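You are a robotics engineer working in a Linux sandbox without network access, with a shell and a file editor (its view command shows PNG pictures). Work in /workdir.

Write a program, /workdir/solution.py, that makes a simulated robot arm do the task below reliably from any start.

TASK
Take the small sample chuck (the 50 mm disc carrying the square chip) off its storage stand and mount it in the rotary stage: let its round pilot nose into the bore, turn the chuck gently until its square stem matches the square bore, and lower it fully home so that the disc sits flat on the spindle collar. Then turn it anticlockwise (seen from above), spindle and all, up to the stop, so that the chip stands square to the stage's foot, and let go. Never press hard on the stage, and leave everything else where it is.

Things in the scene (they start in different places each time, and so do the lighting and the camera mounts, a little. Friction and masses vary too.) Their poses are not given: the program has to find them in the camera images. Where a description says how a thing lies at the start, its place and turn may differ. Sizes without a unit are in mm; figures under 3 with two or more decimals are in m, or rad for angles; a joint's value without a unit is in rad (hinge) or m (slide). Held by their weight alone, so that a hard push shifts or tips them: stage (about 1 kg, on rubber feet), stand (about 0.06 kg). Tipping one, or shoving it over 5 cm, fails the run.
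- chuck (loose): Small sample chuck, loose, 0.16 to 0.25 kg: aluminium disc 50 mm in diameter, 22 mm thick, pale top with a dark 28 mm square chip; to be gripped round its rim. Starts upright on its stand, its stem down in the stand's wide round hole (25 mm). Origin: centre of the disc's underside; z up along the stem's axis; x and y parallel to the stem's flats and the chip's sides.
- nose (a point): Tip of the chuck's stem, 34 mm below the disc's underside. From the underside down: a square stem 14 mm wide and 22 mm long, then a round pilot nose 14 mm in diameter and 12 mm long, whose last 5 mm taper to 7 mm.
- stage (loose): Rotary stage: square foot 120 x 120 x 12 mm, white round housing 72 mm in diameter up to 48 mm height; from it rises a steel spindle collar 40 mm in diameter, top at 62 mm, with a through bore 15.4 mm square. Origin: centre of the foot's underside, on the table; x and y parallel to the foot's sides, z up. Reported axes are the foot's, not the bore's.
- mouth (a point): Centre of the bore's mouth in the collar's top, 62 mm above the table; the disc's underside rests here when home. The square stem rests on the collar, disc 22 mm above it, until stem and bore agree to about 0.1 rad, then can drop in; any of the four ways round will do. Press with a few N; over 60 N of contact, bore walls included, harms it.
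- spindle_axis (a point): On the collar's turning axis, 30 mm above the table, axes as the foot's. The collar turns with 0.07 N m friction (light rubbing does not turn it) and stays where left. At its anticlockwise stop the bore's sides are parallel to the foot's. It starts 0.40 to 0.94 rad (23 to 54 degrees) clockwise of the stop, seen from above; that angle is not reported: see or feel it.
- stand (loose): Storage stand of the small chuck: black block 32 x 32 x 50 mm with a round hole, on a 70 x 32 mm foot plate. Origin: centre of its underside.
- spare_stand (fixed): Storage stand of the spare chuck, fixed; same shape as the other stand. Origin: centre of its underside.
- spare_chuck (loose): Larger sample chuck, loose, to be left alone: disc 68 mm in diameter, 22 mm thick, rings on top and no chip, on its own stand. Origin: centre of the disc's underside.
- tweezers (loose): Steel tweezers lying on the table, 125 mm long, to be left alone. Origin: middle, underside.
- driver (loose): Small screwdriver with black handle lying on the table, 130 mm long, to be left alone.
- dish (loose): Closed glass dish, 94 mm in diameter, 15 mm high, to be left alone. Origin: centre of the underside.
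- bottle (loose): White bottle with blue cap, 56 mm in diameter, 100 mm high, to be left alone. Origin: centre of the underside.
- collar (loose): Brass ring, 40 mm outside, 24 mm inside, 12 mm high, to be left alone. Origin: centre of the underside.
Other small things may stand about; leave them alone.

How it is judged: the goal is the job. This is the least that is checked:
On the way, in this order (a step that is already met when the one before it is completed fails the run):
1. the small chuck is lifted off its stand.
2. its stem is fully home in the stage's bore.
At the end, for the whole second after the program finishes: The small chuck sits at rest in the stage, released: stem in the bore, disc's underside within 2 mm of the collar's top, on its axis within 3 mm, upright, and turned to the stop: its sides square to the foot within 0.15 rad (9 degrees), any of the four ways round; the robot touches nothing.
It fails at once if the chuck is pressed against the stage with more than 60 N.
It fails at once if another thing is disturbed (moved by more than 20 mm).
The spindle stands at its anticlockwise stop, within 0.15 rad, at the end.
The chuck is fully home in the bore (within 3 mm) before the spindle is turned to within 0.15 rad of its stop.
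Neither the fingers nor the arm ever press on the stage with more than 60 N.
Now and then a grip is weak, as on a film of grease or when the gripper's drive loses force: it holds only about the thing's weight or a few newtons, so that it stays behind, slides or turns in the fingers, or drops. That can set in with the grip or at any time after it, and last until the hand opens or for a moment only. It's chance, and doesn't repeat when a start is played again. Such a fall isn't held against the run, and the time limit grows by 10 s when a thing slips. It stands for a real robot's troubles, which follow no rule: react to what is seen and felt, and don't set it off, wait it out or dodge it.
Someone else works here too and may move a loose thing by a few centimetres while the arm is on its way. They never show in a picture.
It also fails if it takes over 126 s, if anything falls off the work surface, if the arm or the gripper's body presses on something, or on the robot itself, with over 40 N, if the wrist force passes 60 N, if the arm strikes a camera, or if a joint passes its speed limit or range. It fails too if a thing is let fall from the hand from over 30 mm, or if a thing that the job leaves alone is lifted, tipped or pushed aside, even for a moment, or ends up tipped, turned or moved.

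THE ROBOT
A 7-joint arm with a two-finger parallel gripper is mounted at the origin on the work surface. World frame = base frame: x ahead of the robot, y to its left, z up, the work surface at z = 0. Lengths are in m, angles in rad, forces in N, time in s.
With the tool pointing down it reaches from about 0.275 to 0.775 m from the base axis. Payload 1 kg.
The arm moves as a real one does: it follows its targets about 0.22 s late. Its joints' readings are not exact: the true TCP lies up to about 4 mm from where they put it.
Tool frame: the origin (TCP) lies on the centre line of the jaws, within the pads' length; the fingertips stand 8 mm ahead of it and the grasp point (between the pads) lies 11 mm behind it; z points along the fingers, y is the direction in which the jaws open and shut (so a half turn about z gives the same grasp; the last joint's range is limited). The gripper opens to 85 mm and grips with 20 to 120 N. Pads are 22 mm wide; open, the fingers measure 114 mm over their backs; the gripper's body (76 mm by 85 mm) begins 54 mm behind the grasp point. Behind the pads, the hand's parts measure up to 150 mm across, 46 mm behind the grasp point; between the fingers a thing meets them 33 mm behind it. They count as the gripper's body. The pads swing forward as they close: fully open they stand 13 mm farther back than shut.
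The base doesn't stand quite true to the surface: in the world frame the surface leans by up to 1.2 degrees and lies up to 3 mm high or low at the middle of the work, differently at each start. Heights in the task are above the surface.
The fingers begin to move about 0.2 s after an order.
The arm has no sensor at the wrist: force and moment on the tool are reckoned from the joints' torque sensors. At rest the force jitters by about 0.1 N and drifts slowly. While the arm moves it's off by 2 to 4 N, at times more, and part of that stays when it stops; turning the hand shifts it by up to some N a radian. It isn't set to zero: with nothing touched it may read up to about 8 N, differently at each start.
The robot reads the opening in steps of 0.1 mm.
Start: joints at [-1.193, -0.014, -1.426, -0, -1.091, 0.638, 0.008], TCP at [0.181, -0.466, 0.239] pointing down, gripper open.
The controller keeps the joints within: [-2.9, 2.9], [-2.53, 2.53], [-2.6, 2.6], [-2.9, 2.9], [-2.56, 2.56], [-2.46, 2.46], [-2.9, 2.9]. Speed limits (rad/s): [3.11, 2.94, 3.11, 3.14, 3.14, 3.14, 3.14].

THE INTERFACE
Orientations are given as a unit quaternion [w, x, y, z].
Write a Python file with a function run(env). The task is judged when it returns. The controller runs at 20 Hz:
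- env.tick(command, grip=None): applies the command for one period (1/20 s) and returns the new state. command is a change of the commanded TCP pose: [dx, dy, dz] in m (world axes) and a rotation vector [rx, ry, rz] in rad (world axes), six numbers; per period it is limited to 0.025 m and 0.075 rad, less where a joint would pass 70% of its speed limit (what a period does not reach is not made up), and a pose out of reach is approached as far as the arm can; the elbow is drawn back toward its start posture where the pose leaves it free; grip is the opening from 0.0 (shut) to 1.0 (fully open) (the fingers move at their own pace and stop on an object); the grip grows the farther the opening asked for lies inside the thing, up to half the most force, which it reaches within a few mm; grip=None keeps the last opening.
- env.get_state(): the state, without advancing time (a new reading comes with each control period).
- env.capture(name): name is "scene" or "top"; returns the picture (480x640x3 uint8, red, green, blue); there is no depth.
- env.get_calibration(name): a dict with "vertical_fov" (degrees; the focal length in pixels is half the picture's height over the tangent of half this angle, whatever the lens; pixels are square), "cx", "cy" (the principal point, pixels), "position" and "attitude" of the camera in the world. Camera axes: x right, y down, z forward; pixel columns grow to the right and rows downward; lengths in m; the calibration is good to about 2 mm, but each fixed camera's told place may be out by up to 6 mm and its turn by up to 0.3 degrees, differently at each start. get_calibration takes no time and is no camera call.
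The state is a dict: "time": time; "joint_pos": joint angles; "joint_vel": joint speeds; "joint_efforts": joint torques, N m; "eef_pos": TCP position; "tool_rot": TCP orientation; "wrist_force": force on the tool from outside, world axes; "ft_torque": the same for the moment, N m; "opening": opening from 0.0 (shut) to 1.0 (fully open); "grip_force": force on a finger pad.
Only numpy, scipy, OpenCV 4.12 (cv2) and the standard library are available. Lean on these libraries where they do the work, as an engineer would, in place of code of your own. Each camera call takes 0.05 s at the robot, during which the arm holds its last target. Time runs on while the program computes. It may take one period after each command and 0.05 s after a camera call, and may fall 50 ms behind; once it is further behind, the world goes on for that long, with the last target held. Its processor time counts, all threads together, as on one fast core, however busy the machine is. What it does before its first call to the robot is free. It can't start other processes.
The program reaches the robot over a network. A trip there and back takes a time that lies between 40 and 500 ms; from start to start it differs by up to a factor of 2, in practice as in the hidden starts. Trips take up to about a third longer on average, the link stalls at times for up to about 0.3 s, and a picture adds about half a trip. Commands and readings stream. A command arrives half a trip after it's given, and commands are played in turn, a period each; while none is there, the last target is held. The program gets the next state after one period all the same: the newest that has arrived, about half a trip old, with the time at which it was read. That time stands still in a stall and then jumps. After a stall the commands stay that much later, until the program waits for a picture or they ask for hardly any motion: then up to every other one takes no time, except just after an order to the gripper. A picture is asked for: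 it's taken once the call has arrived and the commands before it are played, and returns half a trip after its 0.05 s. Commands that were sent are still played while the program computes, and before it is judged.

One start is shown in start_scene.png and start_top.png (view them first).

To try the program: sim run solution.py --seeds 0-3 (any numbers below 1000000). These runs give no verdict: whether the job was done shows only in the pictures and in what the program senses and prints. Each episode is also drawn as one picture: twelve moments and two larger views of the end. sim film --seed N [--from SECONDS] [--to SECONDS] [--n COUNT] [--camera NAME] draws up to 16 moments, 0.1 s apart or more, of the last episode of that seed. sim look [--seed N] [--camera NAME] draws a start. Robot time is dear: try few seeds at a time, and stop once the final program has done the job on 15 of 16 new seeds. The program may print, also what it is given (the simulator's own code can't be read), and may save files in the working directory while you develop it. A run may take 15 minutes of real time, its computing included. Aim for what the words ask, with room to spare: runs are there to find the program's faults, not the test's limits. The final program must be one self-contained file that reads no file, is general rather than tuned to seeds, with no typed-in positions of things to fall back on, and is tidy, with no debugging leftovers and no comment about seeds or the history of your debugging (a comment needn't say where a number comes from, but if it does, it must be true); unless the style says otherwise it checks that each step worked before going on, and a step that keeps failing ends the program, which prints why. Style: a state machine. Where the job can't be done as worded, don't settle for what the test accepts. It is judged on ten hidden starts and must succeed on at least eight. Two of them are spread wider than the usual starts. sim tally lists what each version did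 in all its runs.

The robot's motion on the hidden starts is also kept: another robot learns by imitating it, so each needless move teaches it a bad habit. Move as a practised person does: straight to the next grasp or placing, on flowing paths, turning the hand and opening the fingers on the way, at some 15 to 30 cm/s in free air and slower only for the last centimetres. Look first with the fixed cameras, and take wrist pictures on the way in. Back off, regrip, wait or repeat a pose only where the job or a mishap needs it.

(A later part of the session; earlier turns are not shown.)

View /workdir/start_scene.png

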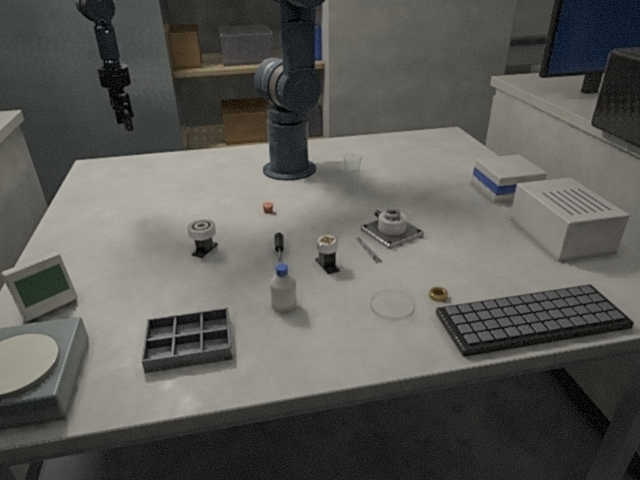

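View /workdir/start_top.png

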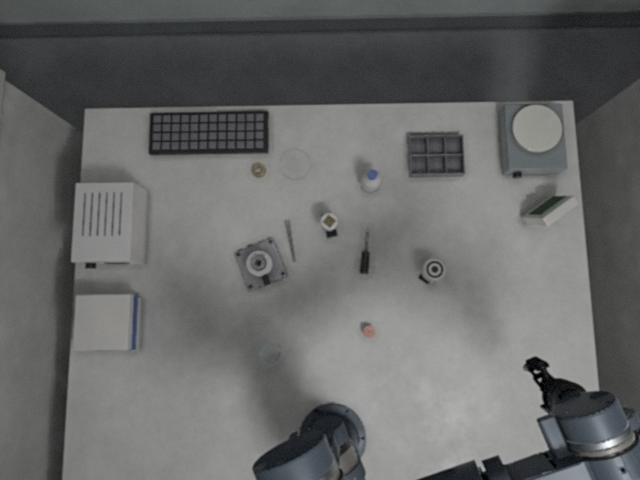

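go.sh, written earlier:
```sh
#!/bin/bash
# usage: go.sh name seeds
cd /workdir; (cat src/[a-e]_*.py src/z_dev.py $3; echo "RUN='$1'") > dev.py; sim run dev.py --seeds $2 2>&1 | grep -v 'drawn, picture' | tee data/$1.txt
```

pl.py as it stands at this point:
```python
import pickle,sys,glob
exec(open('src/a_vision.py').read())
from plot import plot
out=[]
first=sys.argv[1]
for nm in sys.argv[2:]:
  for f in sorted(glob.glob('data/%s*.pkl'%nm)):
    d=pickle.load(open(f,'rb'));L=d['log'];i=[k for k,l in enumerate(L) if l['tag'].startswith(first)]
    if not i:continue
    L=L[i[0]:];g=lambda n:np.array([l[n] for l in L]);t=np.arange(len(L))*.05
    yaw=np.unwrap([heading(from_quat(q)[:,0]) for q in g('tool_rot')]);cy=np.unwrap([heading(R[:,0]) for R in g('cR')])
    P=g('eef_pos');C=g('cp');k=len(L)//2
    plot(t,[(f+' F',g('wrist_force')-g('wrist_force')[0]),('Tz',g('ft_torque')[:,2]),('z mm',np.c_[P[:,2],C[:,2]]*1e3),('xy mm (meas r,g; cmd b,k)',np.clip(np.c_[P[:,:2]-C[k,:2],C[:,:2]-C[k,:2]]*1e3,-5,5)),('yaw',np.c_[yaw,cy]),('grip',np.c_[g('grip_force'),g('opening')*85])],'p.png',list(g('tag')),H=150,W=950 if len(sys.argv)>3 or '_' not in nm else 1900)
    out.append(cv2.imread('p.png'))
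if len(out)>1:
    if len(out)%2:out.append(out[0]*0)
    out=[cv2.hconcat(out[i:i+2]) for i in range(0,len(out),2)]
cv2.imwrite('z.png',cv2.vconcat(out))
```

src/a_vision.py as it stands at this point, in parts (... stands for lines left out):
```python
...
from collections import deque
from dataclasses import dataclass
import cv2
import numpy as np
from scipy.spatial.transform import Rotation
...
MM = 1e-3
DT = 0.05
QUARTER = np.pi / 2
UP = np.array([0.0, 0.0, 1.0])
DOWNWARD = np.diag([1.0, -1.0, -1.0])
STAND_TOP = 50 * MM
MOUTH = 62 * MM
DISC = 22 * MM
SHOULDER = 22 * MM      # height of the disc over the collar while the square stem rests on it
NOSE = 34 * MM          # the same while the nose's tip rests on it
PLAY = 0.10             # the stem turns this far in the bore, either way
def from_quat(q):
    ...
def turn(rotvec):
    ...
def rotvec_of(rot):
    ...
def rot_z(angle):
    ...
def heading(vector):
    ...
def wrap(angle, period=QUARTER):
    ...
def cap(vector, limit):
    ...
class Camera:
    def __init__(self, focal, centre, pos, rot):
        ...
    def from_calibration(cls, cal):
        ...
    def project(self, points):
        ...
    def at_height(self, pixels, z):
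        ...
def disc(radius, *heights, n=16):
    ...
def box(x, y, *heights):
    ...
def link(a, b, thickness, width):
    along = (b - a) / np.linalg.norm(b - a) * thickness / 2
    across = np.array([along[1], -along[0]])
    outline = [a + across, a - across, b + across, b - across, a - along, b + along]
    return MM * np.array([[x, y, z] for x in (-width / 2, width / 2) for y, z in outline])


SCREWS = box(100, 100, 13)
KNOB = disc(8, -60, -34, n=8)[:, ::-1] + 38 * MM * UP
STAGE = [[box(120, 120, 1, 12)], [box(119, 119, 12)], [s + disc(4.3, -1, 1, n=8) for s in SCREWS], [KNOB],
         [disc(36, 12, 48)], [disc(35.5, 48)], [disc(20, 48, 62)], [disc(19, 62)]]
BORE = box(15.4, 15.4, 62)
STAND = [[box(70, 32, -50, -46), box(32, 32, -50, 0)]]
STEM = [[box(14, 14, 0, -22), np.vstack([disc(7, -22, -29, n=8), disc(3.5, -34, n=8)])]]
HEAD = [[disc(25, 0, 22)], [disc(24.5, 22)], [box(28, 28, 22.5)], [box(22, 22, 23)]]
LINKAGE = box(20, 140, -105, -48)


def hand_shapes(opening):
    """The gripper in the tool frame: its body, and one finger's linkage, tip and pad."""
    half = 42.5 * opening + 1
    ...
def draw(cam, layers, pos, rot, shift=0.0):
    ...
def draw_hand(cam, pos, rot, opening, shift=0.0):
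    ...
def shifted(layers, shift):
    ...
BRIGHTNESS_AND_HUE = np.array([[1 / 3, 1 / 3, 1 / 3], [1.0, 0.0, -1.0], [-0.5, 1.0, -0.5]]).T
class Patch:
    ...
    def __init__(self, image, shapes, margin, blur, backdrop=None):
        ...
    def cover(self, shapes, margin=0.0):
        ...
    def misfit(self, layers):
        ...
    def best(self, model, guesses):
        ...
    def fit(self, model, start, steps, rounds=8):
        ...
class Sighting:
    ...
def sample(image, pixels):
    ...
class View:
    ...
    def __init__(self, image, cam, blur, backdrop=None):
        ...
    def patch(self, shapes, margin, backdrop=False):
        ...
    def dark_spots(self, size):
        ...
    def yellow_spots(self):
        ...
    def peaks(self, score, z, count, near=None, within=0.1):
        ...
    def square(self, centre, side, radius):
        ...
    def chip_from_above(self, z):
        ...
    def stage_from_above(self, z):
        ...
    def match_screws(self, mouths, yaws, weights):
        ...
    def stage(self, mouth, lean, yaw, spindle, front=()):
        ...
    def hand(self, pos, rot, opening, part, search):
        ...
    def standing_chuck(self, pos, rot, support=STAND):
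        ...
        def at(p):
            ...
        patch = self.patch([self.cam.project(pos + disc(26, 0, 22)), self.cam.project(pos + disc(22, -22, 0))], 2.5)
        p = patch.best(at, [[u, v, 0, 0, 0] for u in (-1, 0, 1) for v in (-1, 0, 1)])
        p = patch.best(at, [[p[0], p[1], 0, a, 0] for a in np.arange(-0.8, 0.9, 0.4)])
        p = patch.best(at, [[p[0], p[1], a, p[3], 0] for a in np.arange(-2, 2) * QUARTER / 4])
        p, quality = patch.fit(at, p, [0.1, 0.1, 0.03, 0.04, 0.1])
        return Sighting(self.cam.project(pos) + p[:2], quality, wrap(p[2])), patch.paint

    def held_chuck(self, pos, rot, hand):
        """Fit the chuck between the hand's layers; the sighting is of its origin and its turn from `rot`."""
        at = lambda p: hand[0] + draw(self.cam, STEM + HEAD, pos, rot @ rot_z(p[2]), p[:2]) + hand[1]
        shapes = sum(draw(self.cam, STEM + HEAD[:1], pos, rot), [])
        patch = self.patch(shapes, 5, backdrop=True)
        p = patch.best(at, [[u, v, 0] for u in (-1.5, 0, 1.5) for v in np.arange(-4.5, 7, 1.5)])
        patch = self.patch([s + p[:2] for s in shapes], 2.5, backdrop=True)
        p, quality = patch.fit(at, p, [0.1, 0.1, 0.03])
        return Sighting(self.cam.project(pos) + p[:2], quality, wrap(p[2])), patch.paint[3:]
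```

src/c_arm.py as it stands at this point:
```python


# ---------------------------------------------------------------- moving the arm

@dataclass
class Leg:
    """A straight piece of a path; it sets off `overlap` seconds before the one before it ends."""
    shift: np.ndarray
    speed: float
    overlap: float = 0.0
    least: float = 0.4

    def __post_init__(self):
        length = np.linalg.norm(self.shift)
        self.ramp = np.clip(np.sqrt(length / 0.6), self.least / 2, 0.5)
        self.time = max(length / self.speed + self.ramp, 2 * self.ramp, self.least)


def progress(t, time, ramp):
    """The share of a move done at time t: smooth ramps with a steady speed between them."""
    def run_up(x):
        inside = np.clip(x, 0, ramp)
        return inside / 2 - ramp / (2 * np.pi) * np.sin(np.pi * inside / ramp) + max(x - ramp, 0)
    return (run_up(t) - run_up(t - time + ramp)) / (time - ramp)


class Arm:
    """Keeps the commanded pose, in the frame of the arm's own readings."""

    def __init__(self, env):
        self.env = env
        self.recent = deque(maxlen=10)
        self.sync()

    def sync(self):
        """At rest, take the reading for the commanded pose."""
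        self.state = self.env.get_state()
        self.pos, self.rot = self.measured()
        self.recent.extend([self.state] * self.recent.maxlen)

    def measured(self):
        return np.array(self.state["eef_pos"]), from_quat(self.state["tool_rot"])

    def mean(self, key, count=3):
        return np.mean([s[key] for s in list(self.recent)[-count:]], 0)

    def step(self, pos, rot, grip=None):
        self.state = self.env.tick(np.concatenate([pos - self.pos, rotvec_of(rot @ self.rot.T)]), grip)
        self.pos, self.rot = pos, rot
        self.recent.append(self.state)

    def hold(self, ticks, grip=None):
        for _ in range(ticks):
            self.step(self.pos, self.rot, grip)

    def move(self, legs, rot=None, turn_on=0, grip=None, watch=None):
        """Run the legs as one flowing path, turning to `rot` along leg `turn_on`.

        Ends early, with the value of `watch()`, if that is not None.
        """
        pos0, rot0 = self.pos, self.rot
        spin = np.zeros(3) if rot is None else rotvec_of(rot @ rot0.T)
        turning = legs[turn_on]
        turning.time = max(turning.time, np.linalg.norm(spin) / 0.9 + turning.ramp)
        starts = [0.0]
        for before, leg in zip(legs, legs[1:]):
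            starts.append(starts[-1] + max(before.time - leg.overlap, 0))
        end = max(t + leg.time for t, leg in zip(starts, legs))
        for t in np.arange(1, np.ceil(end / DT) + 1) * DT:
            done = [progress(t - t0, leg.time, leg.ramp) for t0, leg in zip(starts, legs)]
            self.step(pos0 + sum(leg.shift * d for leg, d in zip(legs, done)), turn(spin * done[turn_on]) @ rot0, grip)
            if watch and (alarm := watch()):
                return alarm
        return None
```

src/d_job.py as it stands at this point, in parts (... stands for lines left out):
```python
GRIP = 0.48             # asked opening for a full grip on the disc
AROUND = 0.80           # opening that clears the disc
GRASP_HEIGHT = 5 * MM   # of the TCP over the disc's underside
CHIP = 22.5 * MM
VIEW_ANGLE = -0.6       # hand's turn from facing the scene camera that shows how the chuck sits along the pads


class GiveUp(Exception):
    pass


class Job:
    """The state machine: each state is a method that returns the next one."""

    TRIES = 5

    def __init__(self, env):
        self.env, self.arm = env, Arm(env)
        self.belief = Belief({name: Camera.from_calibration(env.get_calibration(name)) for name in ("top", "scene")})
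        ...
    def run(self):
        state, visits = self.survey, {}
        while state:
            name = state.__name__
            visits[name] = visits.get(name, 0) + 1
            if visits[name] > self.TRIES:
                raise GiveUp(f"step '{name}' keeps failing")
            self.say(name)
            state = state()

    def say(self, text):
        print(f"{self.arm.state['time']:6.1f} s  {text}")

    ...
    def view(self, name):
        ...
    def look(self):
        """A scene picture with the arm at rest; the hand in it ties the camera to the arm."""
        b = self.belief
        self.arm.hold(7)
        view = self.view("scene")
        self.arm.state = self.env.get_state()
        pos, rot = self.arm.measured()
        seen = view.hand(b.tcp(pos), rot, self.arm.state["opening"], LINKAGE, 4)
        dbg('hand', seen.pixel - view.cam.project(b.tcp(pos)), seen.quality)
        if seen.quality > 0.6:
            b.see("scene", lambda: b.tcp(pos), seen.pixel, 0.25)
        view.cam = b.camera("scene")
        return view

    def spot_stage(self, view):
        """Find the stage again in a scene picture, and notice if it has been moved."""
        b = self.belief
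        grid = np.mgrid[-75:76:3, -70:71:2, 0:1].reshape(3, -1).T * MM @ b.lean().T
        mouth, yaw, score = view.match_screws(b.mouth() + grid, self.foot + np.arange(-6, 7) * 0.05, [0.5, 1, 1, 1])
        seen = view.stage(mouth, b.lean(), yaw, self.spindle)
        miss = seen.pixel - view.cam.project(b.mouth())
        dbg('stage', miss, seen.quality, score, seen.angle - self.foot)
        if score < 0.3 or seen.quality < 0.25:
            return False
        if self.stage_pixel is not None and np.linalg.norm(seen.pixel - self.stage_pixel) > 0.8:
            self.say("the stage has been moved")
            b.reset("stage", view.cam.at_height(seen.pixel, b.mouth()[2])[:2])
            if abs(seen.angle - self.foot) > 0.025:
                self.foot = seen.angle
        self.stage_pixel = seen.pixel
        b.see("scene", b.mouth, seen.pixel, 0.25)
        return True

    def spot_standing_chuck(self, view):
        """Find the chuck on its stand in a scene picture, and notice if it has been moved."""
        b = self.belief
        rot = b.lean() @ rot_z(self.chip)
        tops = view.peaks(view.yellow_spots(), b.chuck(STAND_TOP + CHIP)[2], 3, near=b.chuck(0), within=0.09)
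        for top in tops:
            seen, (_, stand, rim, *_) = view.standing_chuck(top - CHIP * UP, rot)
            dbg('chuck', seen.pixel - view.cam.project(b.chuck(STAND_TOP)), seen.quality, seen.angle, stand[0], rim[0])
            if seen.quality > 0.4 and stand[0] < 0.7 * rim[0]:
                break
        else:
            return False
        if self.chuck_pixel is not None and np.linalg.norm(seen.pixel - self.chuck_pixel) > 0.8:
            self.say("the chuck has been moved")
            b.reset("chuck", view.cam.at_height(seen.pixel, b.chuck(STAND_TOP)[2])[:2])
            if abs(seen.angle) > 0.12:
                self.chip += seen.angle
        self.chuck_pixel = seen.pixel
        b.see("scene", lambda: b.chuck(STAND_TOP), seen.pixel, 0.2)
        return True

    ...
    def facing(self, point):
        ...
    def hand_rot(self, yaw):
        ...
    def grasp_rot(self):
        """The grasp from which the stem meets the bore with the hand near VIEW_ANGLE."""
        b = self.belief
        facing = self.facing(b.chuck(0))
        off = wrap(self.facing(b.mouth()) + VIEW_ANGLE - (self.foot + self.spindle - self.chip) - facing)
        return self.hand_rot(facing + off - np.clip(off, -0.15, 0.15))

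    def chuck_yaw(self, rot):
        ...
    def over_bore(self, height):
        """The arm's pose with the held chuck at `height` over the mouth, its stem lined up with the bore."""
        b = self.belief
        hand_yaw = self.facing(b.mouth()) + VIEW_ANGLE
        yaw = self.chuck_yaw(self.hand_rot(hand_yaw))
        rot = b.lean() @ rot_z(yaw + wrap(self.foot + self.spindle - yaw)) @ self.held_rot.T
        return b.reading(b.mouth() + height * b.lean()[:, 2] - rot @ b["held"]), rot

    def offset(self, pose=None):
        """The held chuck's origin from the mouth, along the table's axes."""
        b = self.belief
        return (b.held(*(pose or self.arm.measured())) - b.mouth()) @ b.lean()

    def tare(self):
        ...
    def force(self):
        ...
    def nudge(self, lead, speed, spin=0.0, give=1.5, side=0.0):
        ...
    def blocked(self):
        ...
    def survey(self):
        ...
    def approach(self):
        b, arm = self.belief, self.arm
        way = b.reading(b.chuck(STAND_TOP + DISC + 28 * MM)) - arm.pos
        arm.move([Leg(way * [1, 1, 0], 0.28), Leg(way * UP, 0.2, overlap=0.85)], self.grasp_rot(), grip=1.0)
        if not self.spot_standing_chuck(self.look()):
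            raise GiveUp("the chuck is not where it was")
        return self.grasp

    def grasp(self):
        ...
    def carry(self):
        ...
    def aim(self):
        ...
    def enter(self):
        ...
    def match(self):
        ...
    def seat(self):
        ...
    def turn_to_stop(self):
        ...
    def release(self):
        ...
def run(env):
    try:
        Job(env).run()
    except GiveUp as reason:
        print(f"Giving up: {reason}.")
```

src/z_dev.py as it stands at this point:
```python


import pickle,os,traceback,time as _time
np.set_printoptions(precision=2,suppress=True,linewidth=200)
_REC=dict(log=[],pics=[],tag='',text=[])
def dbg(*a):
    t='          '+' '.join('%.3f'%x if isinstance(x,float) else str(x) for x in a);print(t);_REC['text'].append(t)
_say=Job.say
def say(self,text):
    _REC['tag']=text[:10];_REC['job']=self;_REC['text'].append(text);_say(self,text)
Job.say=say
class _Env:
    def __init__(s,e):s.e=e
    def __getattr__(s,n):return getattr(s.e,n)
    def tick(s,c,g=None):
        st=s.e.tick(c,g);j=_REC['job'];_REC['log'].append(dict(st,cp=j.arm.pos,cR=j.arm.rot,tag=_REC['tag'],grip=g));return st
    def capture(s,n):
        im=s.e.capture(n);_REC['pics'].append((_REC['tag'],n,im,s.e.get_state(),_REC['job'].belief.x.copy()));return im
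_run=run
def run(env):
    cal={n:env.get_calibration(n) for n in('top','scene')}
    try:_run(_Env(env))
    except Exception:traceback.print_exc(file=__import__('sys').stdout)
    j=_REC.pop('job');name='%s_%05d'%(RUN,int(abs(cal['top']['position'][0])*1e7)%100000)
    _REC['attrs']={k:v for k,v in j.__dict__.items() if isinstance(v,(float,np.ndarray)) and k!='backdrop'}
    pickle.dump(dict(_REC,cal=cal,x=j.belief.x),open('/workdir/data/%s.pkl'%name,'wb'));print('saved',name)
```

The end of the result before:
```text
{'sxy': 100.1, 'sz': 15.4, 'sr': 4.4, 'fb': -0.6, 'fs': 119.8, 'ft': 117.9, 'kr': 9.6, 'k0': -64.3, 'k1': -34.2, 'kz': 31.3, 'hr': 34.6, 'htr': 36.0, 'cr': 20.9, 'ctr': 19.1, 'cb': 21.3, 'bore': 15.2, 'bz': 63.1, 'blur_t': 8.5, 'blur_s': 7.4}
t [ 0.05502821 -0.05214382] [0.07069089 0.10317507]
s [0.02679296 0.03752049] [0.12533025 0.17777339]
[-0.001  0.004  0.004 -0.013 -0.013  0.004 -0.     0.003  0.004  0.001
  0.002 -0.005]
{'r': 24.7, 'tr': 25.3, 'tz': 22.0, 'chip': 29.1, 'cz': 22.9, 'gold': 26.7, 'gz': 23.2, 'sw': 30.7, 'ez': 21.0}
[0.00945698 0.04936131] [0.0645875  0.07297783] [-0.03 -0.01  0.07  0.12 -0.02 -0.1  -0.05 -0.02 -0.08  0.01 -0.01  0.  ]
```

```bash
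cd /workdir; python3 - <<'E'
s=open('src/a_vision.py').read()
a=s.index("SCREWS = box");b=s.index("STEM = ")
s=s[:a]+'''SCREWS = box(100, 100, 15)
KNOB = disc(9.5, -64, -34, n=8)[:, ::-1] + 31 * MM * UP
STAGE = [[box(120, 120, 0, 11)], [box(118, 118, 12)], [s + disc(4.4, 0, n=8) for s in SCREWS], [KNOB],
         [disc(35, 12, 47)], [disc(36, 48)], [disc(21, 48, 61)], [disc(19, 62)]]
BORE = box(15.4, 15.4, 62.5)
STAND = [[box(70, 32, -50, -46), box(31, 31, -50, 0)]]
'''+s[b:]
s=s.replace("HEAD = [[disc(25, 0, 22)], [disc(24.5, 22)], [box(28, 28, 22.5)], [box(22, 22, 23)]]","HEAD = [[disc(25, 0, 21)], [disc(25, 22)], [box(29, 29, 23)], [box(25, 25, 23)]]")
s=s.replace("def held_chuck(self, pos, rot, hand):","def held_chuck(self, pos, rot, hand, search):")
s=s.replace("""        patch = self.patch(shapes, 5, backdrop=True)
        p = patch.best(at, [[u, v, 0] for u in (-1.5, 0, 1.5) for v in np.arange(-4.5, 7, 1.5)])
""","""        patch = self.patch([s + [0, v] for s in shapes for v in (-search, 0, search)], 3, backdrop=True)
        p = patch.best(at, [[u, v, 0] for u in (-1.5, 0, 1.5) for v in np.arange(-search, search + 1, 1.5)])
""")
open('src/a_vision.py','w').write(s)
s=open('src/c_arm.py').read()
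a=s.index("    def sync");b=s.index("    def measured")
s=s[:a].replace("""        self.recent = deque(maxlen=10)
        self.sync()
""","""        self.state = env.get_state()
        self.recent = deque([self.state] * 10, maxlen=10)
        self.pos, self.rot = self.measured()
""")+s[b:]
s=s.replace('''    def measured(self):''','''    def catch_up(self):
        """At rest after a picture: if a command was cut short on the way, start afresh from the reading."""
        self.state = self.env.get_state()
        self.recent.extend([self.state] * self.recent.maxlen)
        pos, rot = self.measured()
        if np.linalg.norm(pos - self.pos) > 4 * MM or np.linalg.norm(rotvec_of(rot @ self.rot.T)) > 0.02:
            self.pos, self.rot = pos, rot

    def measured(self):''')
s=s.replace("""        end = max(t + leg""","""        bow = outward_bow(pos0, turning.shift)
        end = max(t + leg""").replace("""            self.step(pos0 + sum(leg.shift * d for leg, d in zip(legs, done)), turn(spin * done[turn_on]) @ rot0, grip)
""","""            share = done[turn_on]
            pos = pos0 + sum(leg.shift * d for leg, d in zip(legs, done)) + bow * 4 * share * (1 - share)
            self.step(pos, turn(spin * share) @ rot0, grip)
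""").replace('''class Arm:''','''def outward_bow(start, shift):
    """How far a straight way has to bulge to stay well within reach where it passes the base."""
    way = (start + np.linspace(0, 1, 21)[:, None] * shift) * [1, 1, 0]
    reach = np.linalg.norm(way, axis=1)
    return way[reach.argmin()] / reach.min() * max(min(0.33, reach[0], reach[-1]) - reach.min(), 0)


class Arm:''')
open('src/c_arm.py','w').write(s)
E
cat > src/d_job.py <<'E'


# ---------------------------------------------------------------- the job

GRIP = 0.48             # asked opening for a full grip on the disc
AROUND = 0.80           # opening that clears the disc
EMPTY = 0.53            # the jaws get under this only with nothing between them
GRASP_HEIGHT = 3 * MM   # of the TCP over the disc's underside
CHIP = 23 * MM          # of the chip over the disc's underside
HOVER = NOSE + 25 * MM  # here the scene camera sees the nose clear of the stage
VIEW_ANGLE = -0.6       # hand's turn from facing the scene camera; shows how the chuck sits along the pads
SPINDLE_MIDDLE = -0.67  # middle of the spindle's starting range, from its stop
SAG = 0.6 * MM          # at rest the arm reads this much above the summed commands


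class GiveUp(Exception):
    pass


class Job:
    """The state machine: each state is a method that returns the next one."""

    TRIES = 5

    def __init__(self, env):
        self.env, self.arm = env, Arm(env)
        self.belief = Belief({name: Camera.from_calibration(env.get_calibration(name)) for name in ("top", "scene")})
        self.backdrop = None                    # the first scene picture, with no hand in the work
        self.foot = self.spindle = None         # turn of the stage's foot; turn of the bore from it
        self.chip, self.base = None, STAND_TOP  # turn and height of the chuck while it stands free
        self.held_rot = None                    # the held chuck's axes in the tool frame
        self.stage_pixel = self.chuck_pixel = None
        self.zero = np.zeros(3)
        self.misses = 0

    def run(self):
        state, visits = self.survey, {}
        while state:
            name = state.__name__
            visits[name] = visits.get(name, 0) + 1
            if visits[name] > self.TRIES:
                raise GiveUp(f"step '{name}' keeps failing")
            self.say(name)
            state = state()

    def say(self, text):
        print(f"{self.arm.state['time']:6.1f} s  {text}")

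    def mishap(self, text, state):
        self.say(text)
        return state

    # ---- looking

    def view(self, name):
        image = self.env.capture(name)
        self.arm.catch_up()
        if name == "top":
            return View(image, self.belief.camera(name), 0.85)
        return View(image, self.belief.camera(name), 0.72, self.backdrop)

    def look(self):
        """A scene picture with the arm at rest; the hand in it ties the camera to the arm."""
        b = self.belief
        self.arm.hold(7)
        view = self.view("scene")
        pos, rot = self.arm.measured()
        seen = view.hand(b.tcp(pos), rot, self.arm.state["opening"], LINKAGE, 4)
        dbg('hand', seen.pixel - view.cam.project(b.tcp(pos)), seen.quality, 'rest', (pos - self.arm.pos) * 1e3)
        if seen.quality > 0.6:
            b.see("scene", lambda: b.tcp(pos), seen.pixel, 0.25)
        view.cam = b.camera("scene")
        return view

    def spot_stage(self, view, front=()):
        """Find the stage in a scene picture, and notice if it has been moved."""
        b = self.belief
        grid = np.mgrid[-75:76:3, -70:71:2, 0:1].reshape(3, -1).T * MM @ b.lean().T
        mouth, yaw, score = view.match_screws(b.mouth() + grid, self.foot + np.arange(-6, 7) * 0.05, [0.5, 1, 1, 1])
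        seen = view.stage(mouth, b.lean(), yaw, self.spindle, front)
        dbg('stage', seen.pixel - view.cam.project(b.mouth()), seen.quality, score, seen.angle - self.foot)
        if score < 0.3 or seen.quality < 0.25:
            return False
        if self.stage_pixel is not None and np.linalg.norm(seen.pixel - self.stage_pixel) > 0.8:
            self.say("the stage has been moved")
            b.reset("stage", view.cam.at_height(seen.pixel, b.mouth()[2])[:2])
            if abs(seen.angle - self.foot) > 0.025:
                self.foot = seen.angle
        self.stage_pixel = seen.pixel
        b.see("scene", b.mouth, seen.pixel, 0.25)
        return True

    def spot_standing_chuck(self, view):
        """Find the upright chuck in a scene picture, and notice if it has been moved."""
        b = self.belief
        rot = b.lean() @ rot_z(self.chip)
        for top in view.peaks(view.yellow_spots(), b.chuck(self.base + CHIP)[2], 3, near=b.chuck(0), within=0.09):
            seen, (_, stand, rim, *_) = view.standing_chuck(top - CHIP * UP, rot)
            dbg('chuck', seen.pixel - view.cam.project(b.chuck(self.base)), seen.quality, seen.angle, stand[0], rim[0])
            if seen.quality > 0.4 and stand[0] < 0.7 * rim[0]:
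                break
        else:
            return False
        if self.chuck_pixel is not None and np.linalg.norm(seen.pixel - self.chuck_pixel) > 0.8:
            self.say("the chuck has been moved")
            b.reset("chuck", view.cam.at_height(seen.pixel, b.chuck(self.base)[2])[:2])
            if abs(seen.angle) > 0.12:
                self.chip += seen.angle
        self.chuck_pixel = seen.pixel
        b.see("scene", lambda: b.chuck(self.base), seen.pixel, 0.2)
        return True

    def spot_held_chuck(self, view, search):
        """Find the chuck in the hand, and notice if it has slid."""
        b, (pos, rot) = self.belief, self.arm.measured()
        hand = draw_hand(view.cam, b.tcp(pos), rot, self.arm.state["opening"])
        seen, paint = view.held_chuck(b.held(pos, rot), rot @ self.held_rot, hand, search)
        miss = seen.pixel - view.cam.project(b.held(pos, rot))
        dbg('heldseen', miss, seen.quality, seen.angle, paint[:6, :2].ravel())
        if abs(miss[1]) > 1.3:
            self.say("the chuck has slid in the fingers")
            b.loosen("held", np.array([2, 0, 15]) * MM)
        b.see("scene", lambda: b.held(pos, rot), seen.pixel, 0.25)

    # ---- poses

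    def facing(self, point):
        return heading(self.belief.camera("scene").pos - point)

    def hand_rot(self, yaw):
        return self.belief.lean() @ rot_z(yaw) @ DOWNWARD

    def grasp_rot(self):
        """The grasp from which the stem meets the bore with the hand near VIEW_ANGLE."""
        b = self.belief
        facing = self.facing(b.chuck(0))
        off = wrap(self.facing(b.mouth()) + VIEW_ANGLE - (self.foot + self.spindle - self.chip) - facing)
        return self.hand_rot(facing + off - np.clip(off, -0.15, 0.15))

    def chuck_yaw(self, rot):
        return heading((rot @ self.held_rot)[:, 0])

    def over_bore(self, height):
        """The arm's pose with the held chuck at `height` over the mouth, its stem lined up with the bore."""
        b = self.belief
        yaw = self.chuck_yaw(self.hand_rot(self.facing(b.mouth()) + VIEW_ANGLE))
        rot = b.lean() @ rot_z(yaw + wrap(self.foot + self.spindle - yaw)) @ self.held_rot.T
        return b.reading(b.mouth() + height * b.lean()[:, 2] - rot @ b["held"]), rot

    def offset(self, pose=None):
        """The held chuck's origin from the mouth, along the table's axes."""
        b = self.belief
        return (b.held(*(pose or self.arm.measured())) - b.mouth()) @ b.lean()

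    # ---- feeling

    def force(self):
        return self.arm.mean("wrist_force", 2) - self.zero

    def emptied(self):
        return self.lost if self.arm.state["opening"] < EMPTY else None

    def blocked(self):
        old, new = self.arm.recent[-6], self.arm.recent[-1]
        return (self.force()[2] > 3.5 and new["time"] - old["time"] > 0.15
                and old["eef_pos"][2] - new["eef_pos"][2] < 0.2 * MM)

    def note_height(self, height):
        pose = self.arm.measured()
        self.belief.observe(lambda: self.offset(pose)[2], height, 0.3 * MM)

    def nudge(self, down=0.0, spin=0.0, give=2.0):
        """One period of motion along and about the bore's axis, giving way to sideways forces over `give`."""
        arm, axis, force = self.arm, self.belief.lean()[:, 2], self.force()
        excess = np.hypot(*force[:2]) - give - 0.3 * abs(force[2])
        aside = cap(force * [1, 1, 0], np.clip(excess * 0.6 * MM, 0, 1.5 * MM))
        rot = turn(axis * spin * DT) @ arm.rot
        arm.step(arm.pos + (aside - down * axis) * DT + (arm.rot - rot) @ self.belief["held"], rot)

    def sink_speed(self):
        """How fast the target may go down.

        The arm presses with about 7 N for each mm that its target lies beyond it, and its readings come
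        late. So the target leads the reading by only a little where the chuck may land on something.
        """
        height = self.offset()[2]
        floor = height - (1.5 if self.force()[2] > 3 else 7) * MM
        for landing, lead in ((NOSE, 3 * MM), (SHOULDER, 1.4 * MM), (0.0, 1.4 * MM)):
            if height > landing - 1.3 * MM or landing == 0:
                floor = max(floor, min(height, landing + 1.3 * MM) - lead)
        target = self.offset((self.arm.pos, self.arm.rot))[2] + SAG
        return np.clip((target - floor) / 0.2, 0, 15 * MM)

    # ---- states

    def survey(self):
        b, arm = self.belief, self.arm
        top = self.view("top")
        chip, stage = top.chip_from_above(STAND_TOP + CHIP), top.stage_from_above(MOUTH)
        if not (chip and stage):
            return self.mishap("the chuck or the stage is not to be seen", self.survey)
        mouth, yaw = stage
        bore, _ = top.square(mouth, 15.4, 15)
        stage = top.stage(top.cam.at_height(bore.pixel, MOUTH), np.eye(3), yaw, bore.angle - yaw)
        self.chip, self.foot = chip.angle, stage.angle
        self.spindle = SPINDLE_MIDDLE + np.clip(wrap(bore.angle - stage.angle - SPINDLE_MIDDLE), -0.25, 0.25)
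        b.reset("stage", top.cam.at_height(stage.pixel, MOUTH)[:2])
        b.reset("chuck", top.cam.at_height(chip.pixel, STAND_TOP + CHIP)[:2])
        b.see("top", b.mouth, (stage.pixel + bore.pixel) / 2, 0.2)
        b.see("top", lambda: b.chuck(STAND_TOP + CHIP), chip.pixel, 0.15)
        side = np.sign((top.cam.pos - arm.pos) @ arm.rot[:, 1])
        finger = box(22, 22, -100, -10) + side * np.array([0, 57 * MM, 0])
        hand = top.hand(arm.pos, arm.rot, arm.state["opening"], finger, 4)
        dbg('tophand', hand.pixel - top.cam.project(arm.pos), hand.quality, 'spindle', self.spindle, 'foot', self.foot, 'chip', self.chip)
        if hand.quality > 0.5:
            b.see("top", lambda: b.tcp(arm.pos), hand.pixel, 0.5)
        scene = self.view("scene")
        self.backdrop = scene.image
        self.spot_stage(scene)
        self.spot_standing_chuck(scene)
        return self.approach

    def approach(self):
        b, arm = self.belief, self.arm
        way = b.reading(b.chuck(self.base + DISC + 28 * MM)) - arm.pos
        arm.move([Leg(way * [1, 1, 0], 0.28), Leg(way * UP, 0.2, overlap=0.8)], self.grasp_rot(), grip=1.0)
        if not self.spot_standing_chuck(self.look()):
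            return self.mishap("the chuck is not where it was", self.search)
        return self.grasp

    def grasp(self):
        b, arm = self.belief, self.arm
        way = b.reading(b.chuck(self.base + GRASP_HEIGHT)) - arm.pos
        arm.move([Leg(way * [1, 1, 0], 0.15, least=0.3), Leg(way * UP, 0.09, overlap=0.3)], self.grasp_rot(), grip=AROUND)
        for opening in np.linspace(AROUND, GRIP, 7):
            arm.hold(1, opening)
        for _ in range(30):
            if arm.state["grip_force"] > 30 or self.emptied():
                break
            arm.hold(1)
        if arm.state["grip_force"] < 30 or self.emptied():
            return self.mishap("no firm grip", self.let_go)
        pos, rot = arm.measured()
        b.reset("held", 0)
        b.observe(lambda: ((b.held(pos, rot) - b.chuck(self.base)) @ rot)[::2], 0, 0.4 * MM)
        b.observe(lambda: b["held"][1], 0, 0.3 * MM)
        self.held_rot = rot.T @ b.lean() @ rot_z(self.chip)
        dbg('held', b['held'] * 1e3, 'table', b['table'] * [1e3, 57, 57], 'alpha', heading(rot[:, 0]) - self.facing(pos))
        return self.carry

    def carry(self):
        arm = self.arm
        pos, rot = self.over_bore(HOVER)
        rise = (max(pos[2], arm.pos[2]) + 30 * MM - arm.pos[2]) * self.belief.lean()[:, 2]
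        way = pos - arm.pos - rise
        legs = [Leg(rise, 0.2), Leg(way * [1, 1, 0], 0.28, overlap=0.42), Leg(way * UP, 0.15, overlap=0.35)]
        return arm.move(legs, rot, turn_on=1, watch=self.emptied) or self.aim

    def aim(self):
        view = self.look()
        if self.emptied():
            return self.lost
        self.spot_held_chuck(view, 6)
        if not self.spot_stage(view):
            return self.mishap("the stage is not to be seen", self.aim)
        dbg('held', self.belief['held'] * 1e3, 'table', self.belief['table'] * [1e3, 57, 57])
        return self.enter

    def enter(self):
        """Let the nose into the bore."""
        arm = self.arm
        pos, rot = self.over_bore(NOSE + 4 * MM)
        way = pos - arm.pos
        arm.move([Leg(way * [1, 1, 0], 0.1, least=0.3), Leg(way * UP, 0.05, overlap=0.3)], rot)
        self.zero = arm.mean("wrist_force", 5)
        stuck = 0
        for _ in range(300):
            height, force = self.offset()[2], self.force()
            if self.emptied():
                return self.lost
            if height > NOSE + 3 * MM and force[2] < 4:
                self.zero = arm.mean("wrist_force", 5)
            if height < NOSE - 7 * MM:
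                pose = arm.measured()
                dbg('inbore', self.offset() * 1e3, force)
                self.belief.observe(lambda: self.offset(pose)[:2], 0, 0.8 * MM)
                return self.lower
            stuck = stuck + 1 if self.blocked() else 0
            if stuck > (50 if np.hypot(*force[:2]) > 0.35 * force[2] else 10):
                break
            self.nudge(self.sink_speed(), give=1.0)
        dbg('blocked', self.offset() * 1e3, self.force())
        return self.mishap("the nose has missed the bore", self.check_hold)

    def lower(self):
        """Lower the chuck until it rests on its shoulder or is home."""
        stuck = 0
        for _ in range(300):
            height = self.offset()[2]
            if self.emptied():
                return self.lost
            stuck = stuck + 1 if self.blocked() else 0
            if stuck == 1: dbg('blocked', self.offset() * 1e3, self.force())
            if stuck and abs(height - SHOULDER) < 3.5 * MM:
                return self.match
            if stuck and abs(height) < 3.5 * MM:
                return self.turn_to_stop
            if stuck > 30 or height < -3.5 * MM or height + self.belief["held"][2] < -3 * MM:
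                break
            self.nudge(self.sink_speed(), give=2.0 if height > SHOULDER - 2 * MM else 3.5)
        return self.mishap("the chuck does not come home", self.check_hold)

    def match(self):
        """Turn the lightly pressed stem to and fro, in widening sweeps, until it drops in."""
        arm, level = self.arm, self.offset()[2]
        angle = lambda rot: SPINDLE_MIDDLE + wrap(self.chuck_yaw(rot) - self.foot - SPINDLE_MIDDLE)
        start = angle(arm.rot)
        way = 1 if start < SPINDLE_MIDDLE else -1
        for reach in (0.15, -0.15, 0.3, -0.3, 0.7, -0.7):
            target = np.clip(start + way * reach, -1.0, -0.34)
            while abs(rest := target - angle(arm.rot)) > 0.005:
                if self.emptied():
                    return self.lost
                if self.offset()[2] < level - 1.5 * MM:
                    self.spindle = angle(arm.measured()[1])
                    dbg('matched', self.spindle - start)
                    return self.lower
                loaded = self.force()[2] > 2.5
                self.nudge(self.sink_speed(), np.sign(rest) * (0.15 if loaded else 0.03), give=0.5)
        return self.mishap("the stem does not match the bore", self.check_hold)

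    def turn_to_stop(self):
        """Turn briskly to just short of the stop, feel for it, and take back the stem's play."""
        arm = self.arm
        yaw = self.chuck_yaw(arm.rot)
        stop = yaw + 0.6 + wrap(self.foot + PLAY - yaw - 0.6)
        to_go = lambda rot: wrap(stop - self.chuck_yaw(rot), 2 * np.pi)
        speed, free = 0.0, -np.inf
        while to_go(arm.rot) > -0.12 and not self.emptied():
            speed = min(speed + 1.2 * DT, 0.5, max(0.03, np.sqrt(max(1.6 * (to_go(arm.rot) - 0.04), 0))))
            self.nudge(spin=speed, give=5.0)
            if to_go(arm.measured()[1]) > 0.04:
                continue
            torque = arm.mean("ft_torque", 3)[2]
            free = max(free, torque)
            if free - torque > 0.09:
                break
        else:
            return self.mishap("the stop was not felt", self.let_go)
        dbg('stop', wrap(self.chuck_yaw(arm.measured()[1]) - self.foot))
        back = to_go(arm.measured()[1]) + PLAY + 0.015
        while (rest := back - to_go(arm.rot)) > 0.002:
            self.nudge(spin=-min(0.3, 6 * rest + 0.02), give=5.0)
        return self.release

    def open_and_rise(self):
        self.arm.hold(3)
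        self.arm.hold(6, 1.0)
        self.arm.move([Leg(55 * MM * UP, 0.15)])

    def release(self):
        self.open_and_rise()
        view, b = self.look(), self.belief
        seen, _ = view.standing_chuck(b.mouth(), b.lean() @ rot_z(self.foot), [[disc(21, -14, 0)]])
        dbg('final', seen.pixel - view.cam.project(b.mouth()), seen.quality, seen.angle)
        return None

    def check_hold(self):
        self.spot_held_chuck(self.look(), 10.5)
        dbg('check', self.offset() * 1e3)
        raise GiveUp('check')

    def let_go(self):
        self.open_and_rise()
        return self.search

    def lost(self):
        return self.search

    def search(self):
        arm = self.arm
        arm.move([Leg((0.2 - arm.pos[2]) * UP, 0.2)], grip=1.0)
        self.look()
        arm.move([Leg(np.array([0.18, -0.466, 0.239]) - arm.pos, 0.28)])
        arm.hold(7)
        self.view('top'); self.view('scene')
        raise GiveUp('search')


def run(env):
    try:
        Job(env).run()
    except GiveUp as reason:
        print(f"Giving up: {reason}.")
E
python3 - <<'E'
s=open('/workdir/src/z_dev.py').read()
a=s.index("_run=run")
s=s[:a]+'''def _save(env):
    cal={n:env.get_calibration(n) for n in('top','scene')} if 'cal' not in _REC else _REC['cal'];_REC['cal']=cal
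    j=_REC.get('job');name='%s_%05d'%(RUN,int(abs(cal['top']['position'][0])*1e7)%100000)
    if j is None:return name
    d={k:v for k,v in _REC.items() if k!='job'}
    d['attrs']={k:v for k,v in j.__dict__.items() if isinstance(v,(float,np.ndarray)) and k!='backdrop'}
    pickle.dump(dict(d,x=j.belief.x),open('/workdir/data/%s.pkl'%name,'wb'))
_run=run
def run(env):
    print('name',_save(env));_REC['env']=None
    try:_run(_Env(env))
    except Exception:traceback.print_exc(file=__import__('sys').stdout)
    finally:_save(env)
'''
s=s.replace("grip=g));return st","grip=g))\n        if np.linalg.norm(st['wrist_force'])>45:_save(s.e)\n        return st")
open('/workdir/src/z_dev.py','w').write(s)
E
./go.sh r4 2-5; python3 pl.py enter r4
```

View /workdir/z.png

```text
seed 2: ran (14.1 s, 0.25 s of it while the program computed)
  peaks (forces smoothed over 0.04 s; joint_speed as a share of its limit): {'wrist_N': 29.9, 'joint_speed': 0.21}
  printed:
    name r4_11456
       0.0 s  survey
              tophand [ 0.73 -2.36] 0.890 spindle -0.485 foot 5.939 chip 0.949
              stage [0.31 0.23] 0.678 0.700 -0.001
              chuck [0.73 1.94] 0.931 0.054 33.736 114.794
       1.2 s  approach
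              hand [-0.    0.16] 0.890 rest [ 0.22 -0.44  0.94]
              chuck [-0.12  0.37] 0.842 -0.024 33.502 117.452
       4.4 s  grasp
              held [-0.83  0.    4.53] table [0.2  0.12 0.91] alpha -0.477
       6.3 s  carry
       7.4 s  lost
       7.4 s  search
              hand [-0.18  0.94] 0.864 rest [-0.08 -0.27  0.09]
    Giving up: search.
seed 3: ran (27.75 s, 0.35 s of it while the program computed)
  peaks (forces smoothed over 0.04 s; joint_speed as a share of its limit): {'wrist_N': 22.73, 'joint_speed': 0.27}; upsets: ['stage was moved 25 mm at 9.6 s']
  printed:
    name r4_23667
       0.0 s  survey
              tophand [3.08 0.1 ] 0.868 spindle -0.497 foot 0.020 chip 0.047
              stage [-1.11  2.82] 0.693 0.700 -0.008
              chuck [-0.98  1.92] 0.934 -0.004 43.157 124.180
       0.8 s  approach
              hand [-0.05  0.03] 0.921 rest [ 0.29 -0.28  1.12]
              chuck [-0.04 -0.03] 0.937 0.011 43.876 125.002
       5.5 s  grasp
              held [-0.51  0.    4.31] table [-1.17 -0.01  0.16] alpha 0.298
       7.1 s  carry
      10.4 s  aim
              hand [ 0.21 -1.38] 0.829 rest [ 0.83 -0.3   2.53]
              heldseen [0.85 0.81] 0.880 0.155 [78.15  7.74 89.94  5.64 80.89  7.25 62.19  9.1  32.02 16.32 69.95  3.17]
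              stage [ 9.52 -3.52] 0.688 0.700 -0.007
      11.2 s  the stage has been moved
              held [-2.86 -0.09  7.15] table [-3.27  0.    0.21]
      11.2 s  enter
              inbore [-0.94  0.38 26.39] [-3.15  2.39  0.51]
      14.5 s  lower
              blocked [-0.75  0.54  0.81] [ 0.7  -0.1   5.55]
      18.5 s  turn_to_stop
              stop 0.149
      24.2 s  release
              hand [0.1  1.38] 0.902 rest [-0.08 -0.35  0.26]
              final [-0.27 -0.22] 0.808 0.033
seed 4: ran (24.07 s, 0.53 s of it while the program computed)
  peaks (forces smoothed over 0.04 s; joint_speed as a share of its limit): {'wrist_N': 25.05, 'joint_speed': 0.22}
  printed:
    name r4_12102
       0.0 s  survey
              tophand [-0.47  2.73] 0.832 spindle -0.473 foot 6.258 chip 1.123
              stage [-0.01 -2.64] 0.733 0.700 0.009
              chuck [-0.21 -3.17] 0.917 -0.037 54.173 125.666
       0.9 s  approach
              hand [-1.16  0.67] 0.880 rest [ 0.27 -0.42  1.09]
              chuck [-0.18 -0.14] 0.924 -0.001 56.366 136.271
       4.3 s  grasp
              held [-0.83 -0.    4.54] table [ 1.94 -0.58 -0.62] alpha -0.535
       6.0 s  carry
       7.8 s  aim
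              hand [-0.06 -0.04] 0.916 rest [ 0.3  -0.84  1.99]
              heldseen [ 0.53 -0.53] 0.799 0.097 [ 83.45   5.54 118.07   7.25 142.15  12.95  52.05  11.07 105.64  33.65  77.29   3.3 ]
              stage [0.41 0.01] 0.650 0.700 0.014
              held [-1.94 -0.07  4.48] table [ 1.91 -0.67 -0.66]
       8.7 s  enter
              inbore [ 0.01 -0.29 26.8 ] [0.05 1.2  0.1 ]
      11.8 s  lower
              blocked [ 0.71 -0.2   1.97] [-1.93  0.33 12.5 ]
      15.9 s  turn_to_stop
              stop 0.117
      20.5 s  release
              hand [0.24 1.62] 0.905 rest [-0.1  -0.49  0.28]
              final [0.09 0.01] 0.863 0.070
seed 5: ran (23.86 s, 0.45 s of it while the program computed)
  peaks (forces smoothed over 0.04 s; joint_speed as a share of its limit): {'wrist_N': 26.7, 'joint_speed': 0.22}
  printed:
    name r4_48638
       0.0 s  survey
              tophand [-0.53  1.17] 0.859 spindle -0.550 foot 6.025 chip 1.031
              stage [-1.52 -2.09] 0.701 0.672 -0.012
              chuck [-0.7   0.25] 0.919 -0.003 35.529 122.770
       1.1 s  approach
              hand [-0.94  0.27] 0.875 rest [ 0.27 -0.38  1.09]
              chuck [ 0.09 -0.03] 0.915 0.006 38.067 123.804
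       5.0 s  grasp
              held [-0.69  0.    4.52] table [ 0.29 -0.18  0.69] alpha -0.451
       6.7 s  carry
       9.2 s  aim
              hand [0.46 0.27] 0.931 rest [ 0.41 -0.37  1.67]
              heldseen [ 0.31 -0.19] 0.894 0.016 [ 91.03   4.28 120.04   2.64 144.98   9.5  127.19   9.97  95.2   29.24  80.5    2.07]
              stage [-0.09 -0.16] 0.687 0.671 -0.012
              held [-1.99 -0.03  4.8 ] table [ 0.15 -0.2   0.71]
      10.0 s  enter
              inbore [ 0.09 -0.52 26.98] [-2.55  1.31  0.74]
      13.0 s  lower
              blocked [-0.81  0.78  1.9 ] [-3.03 -1.86  9.54]
      17.1 s  turn_to_stop
              stop 0.071
      20.4 s  release
              hand [-0.03  0.77] 0.931 rest [-0.19 -0.27  0.02]
              final [ 0.28 -0.38] 0.837 -0.340
4 run
```

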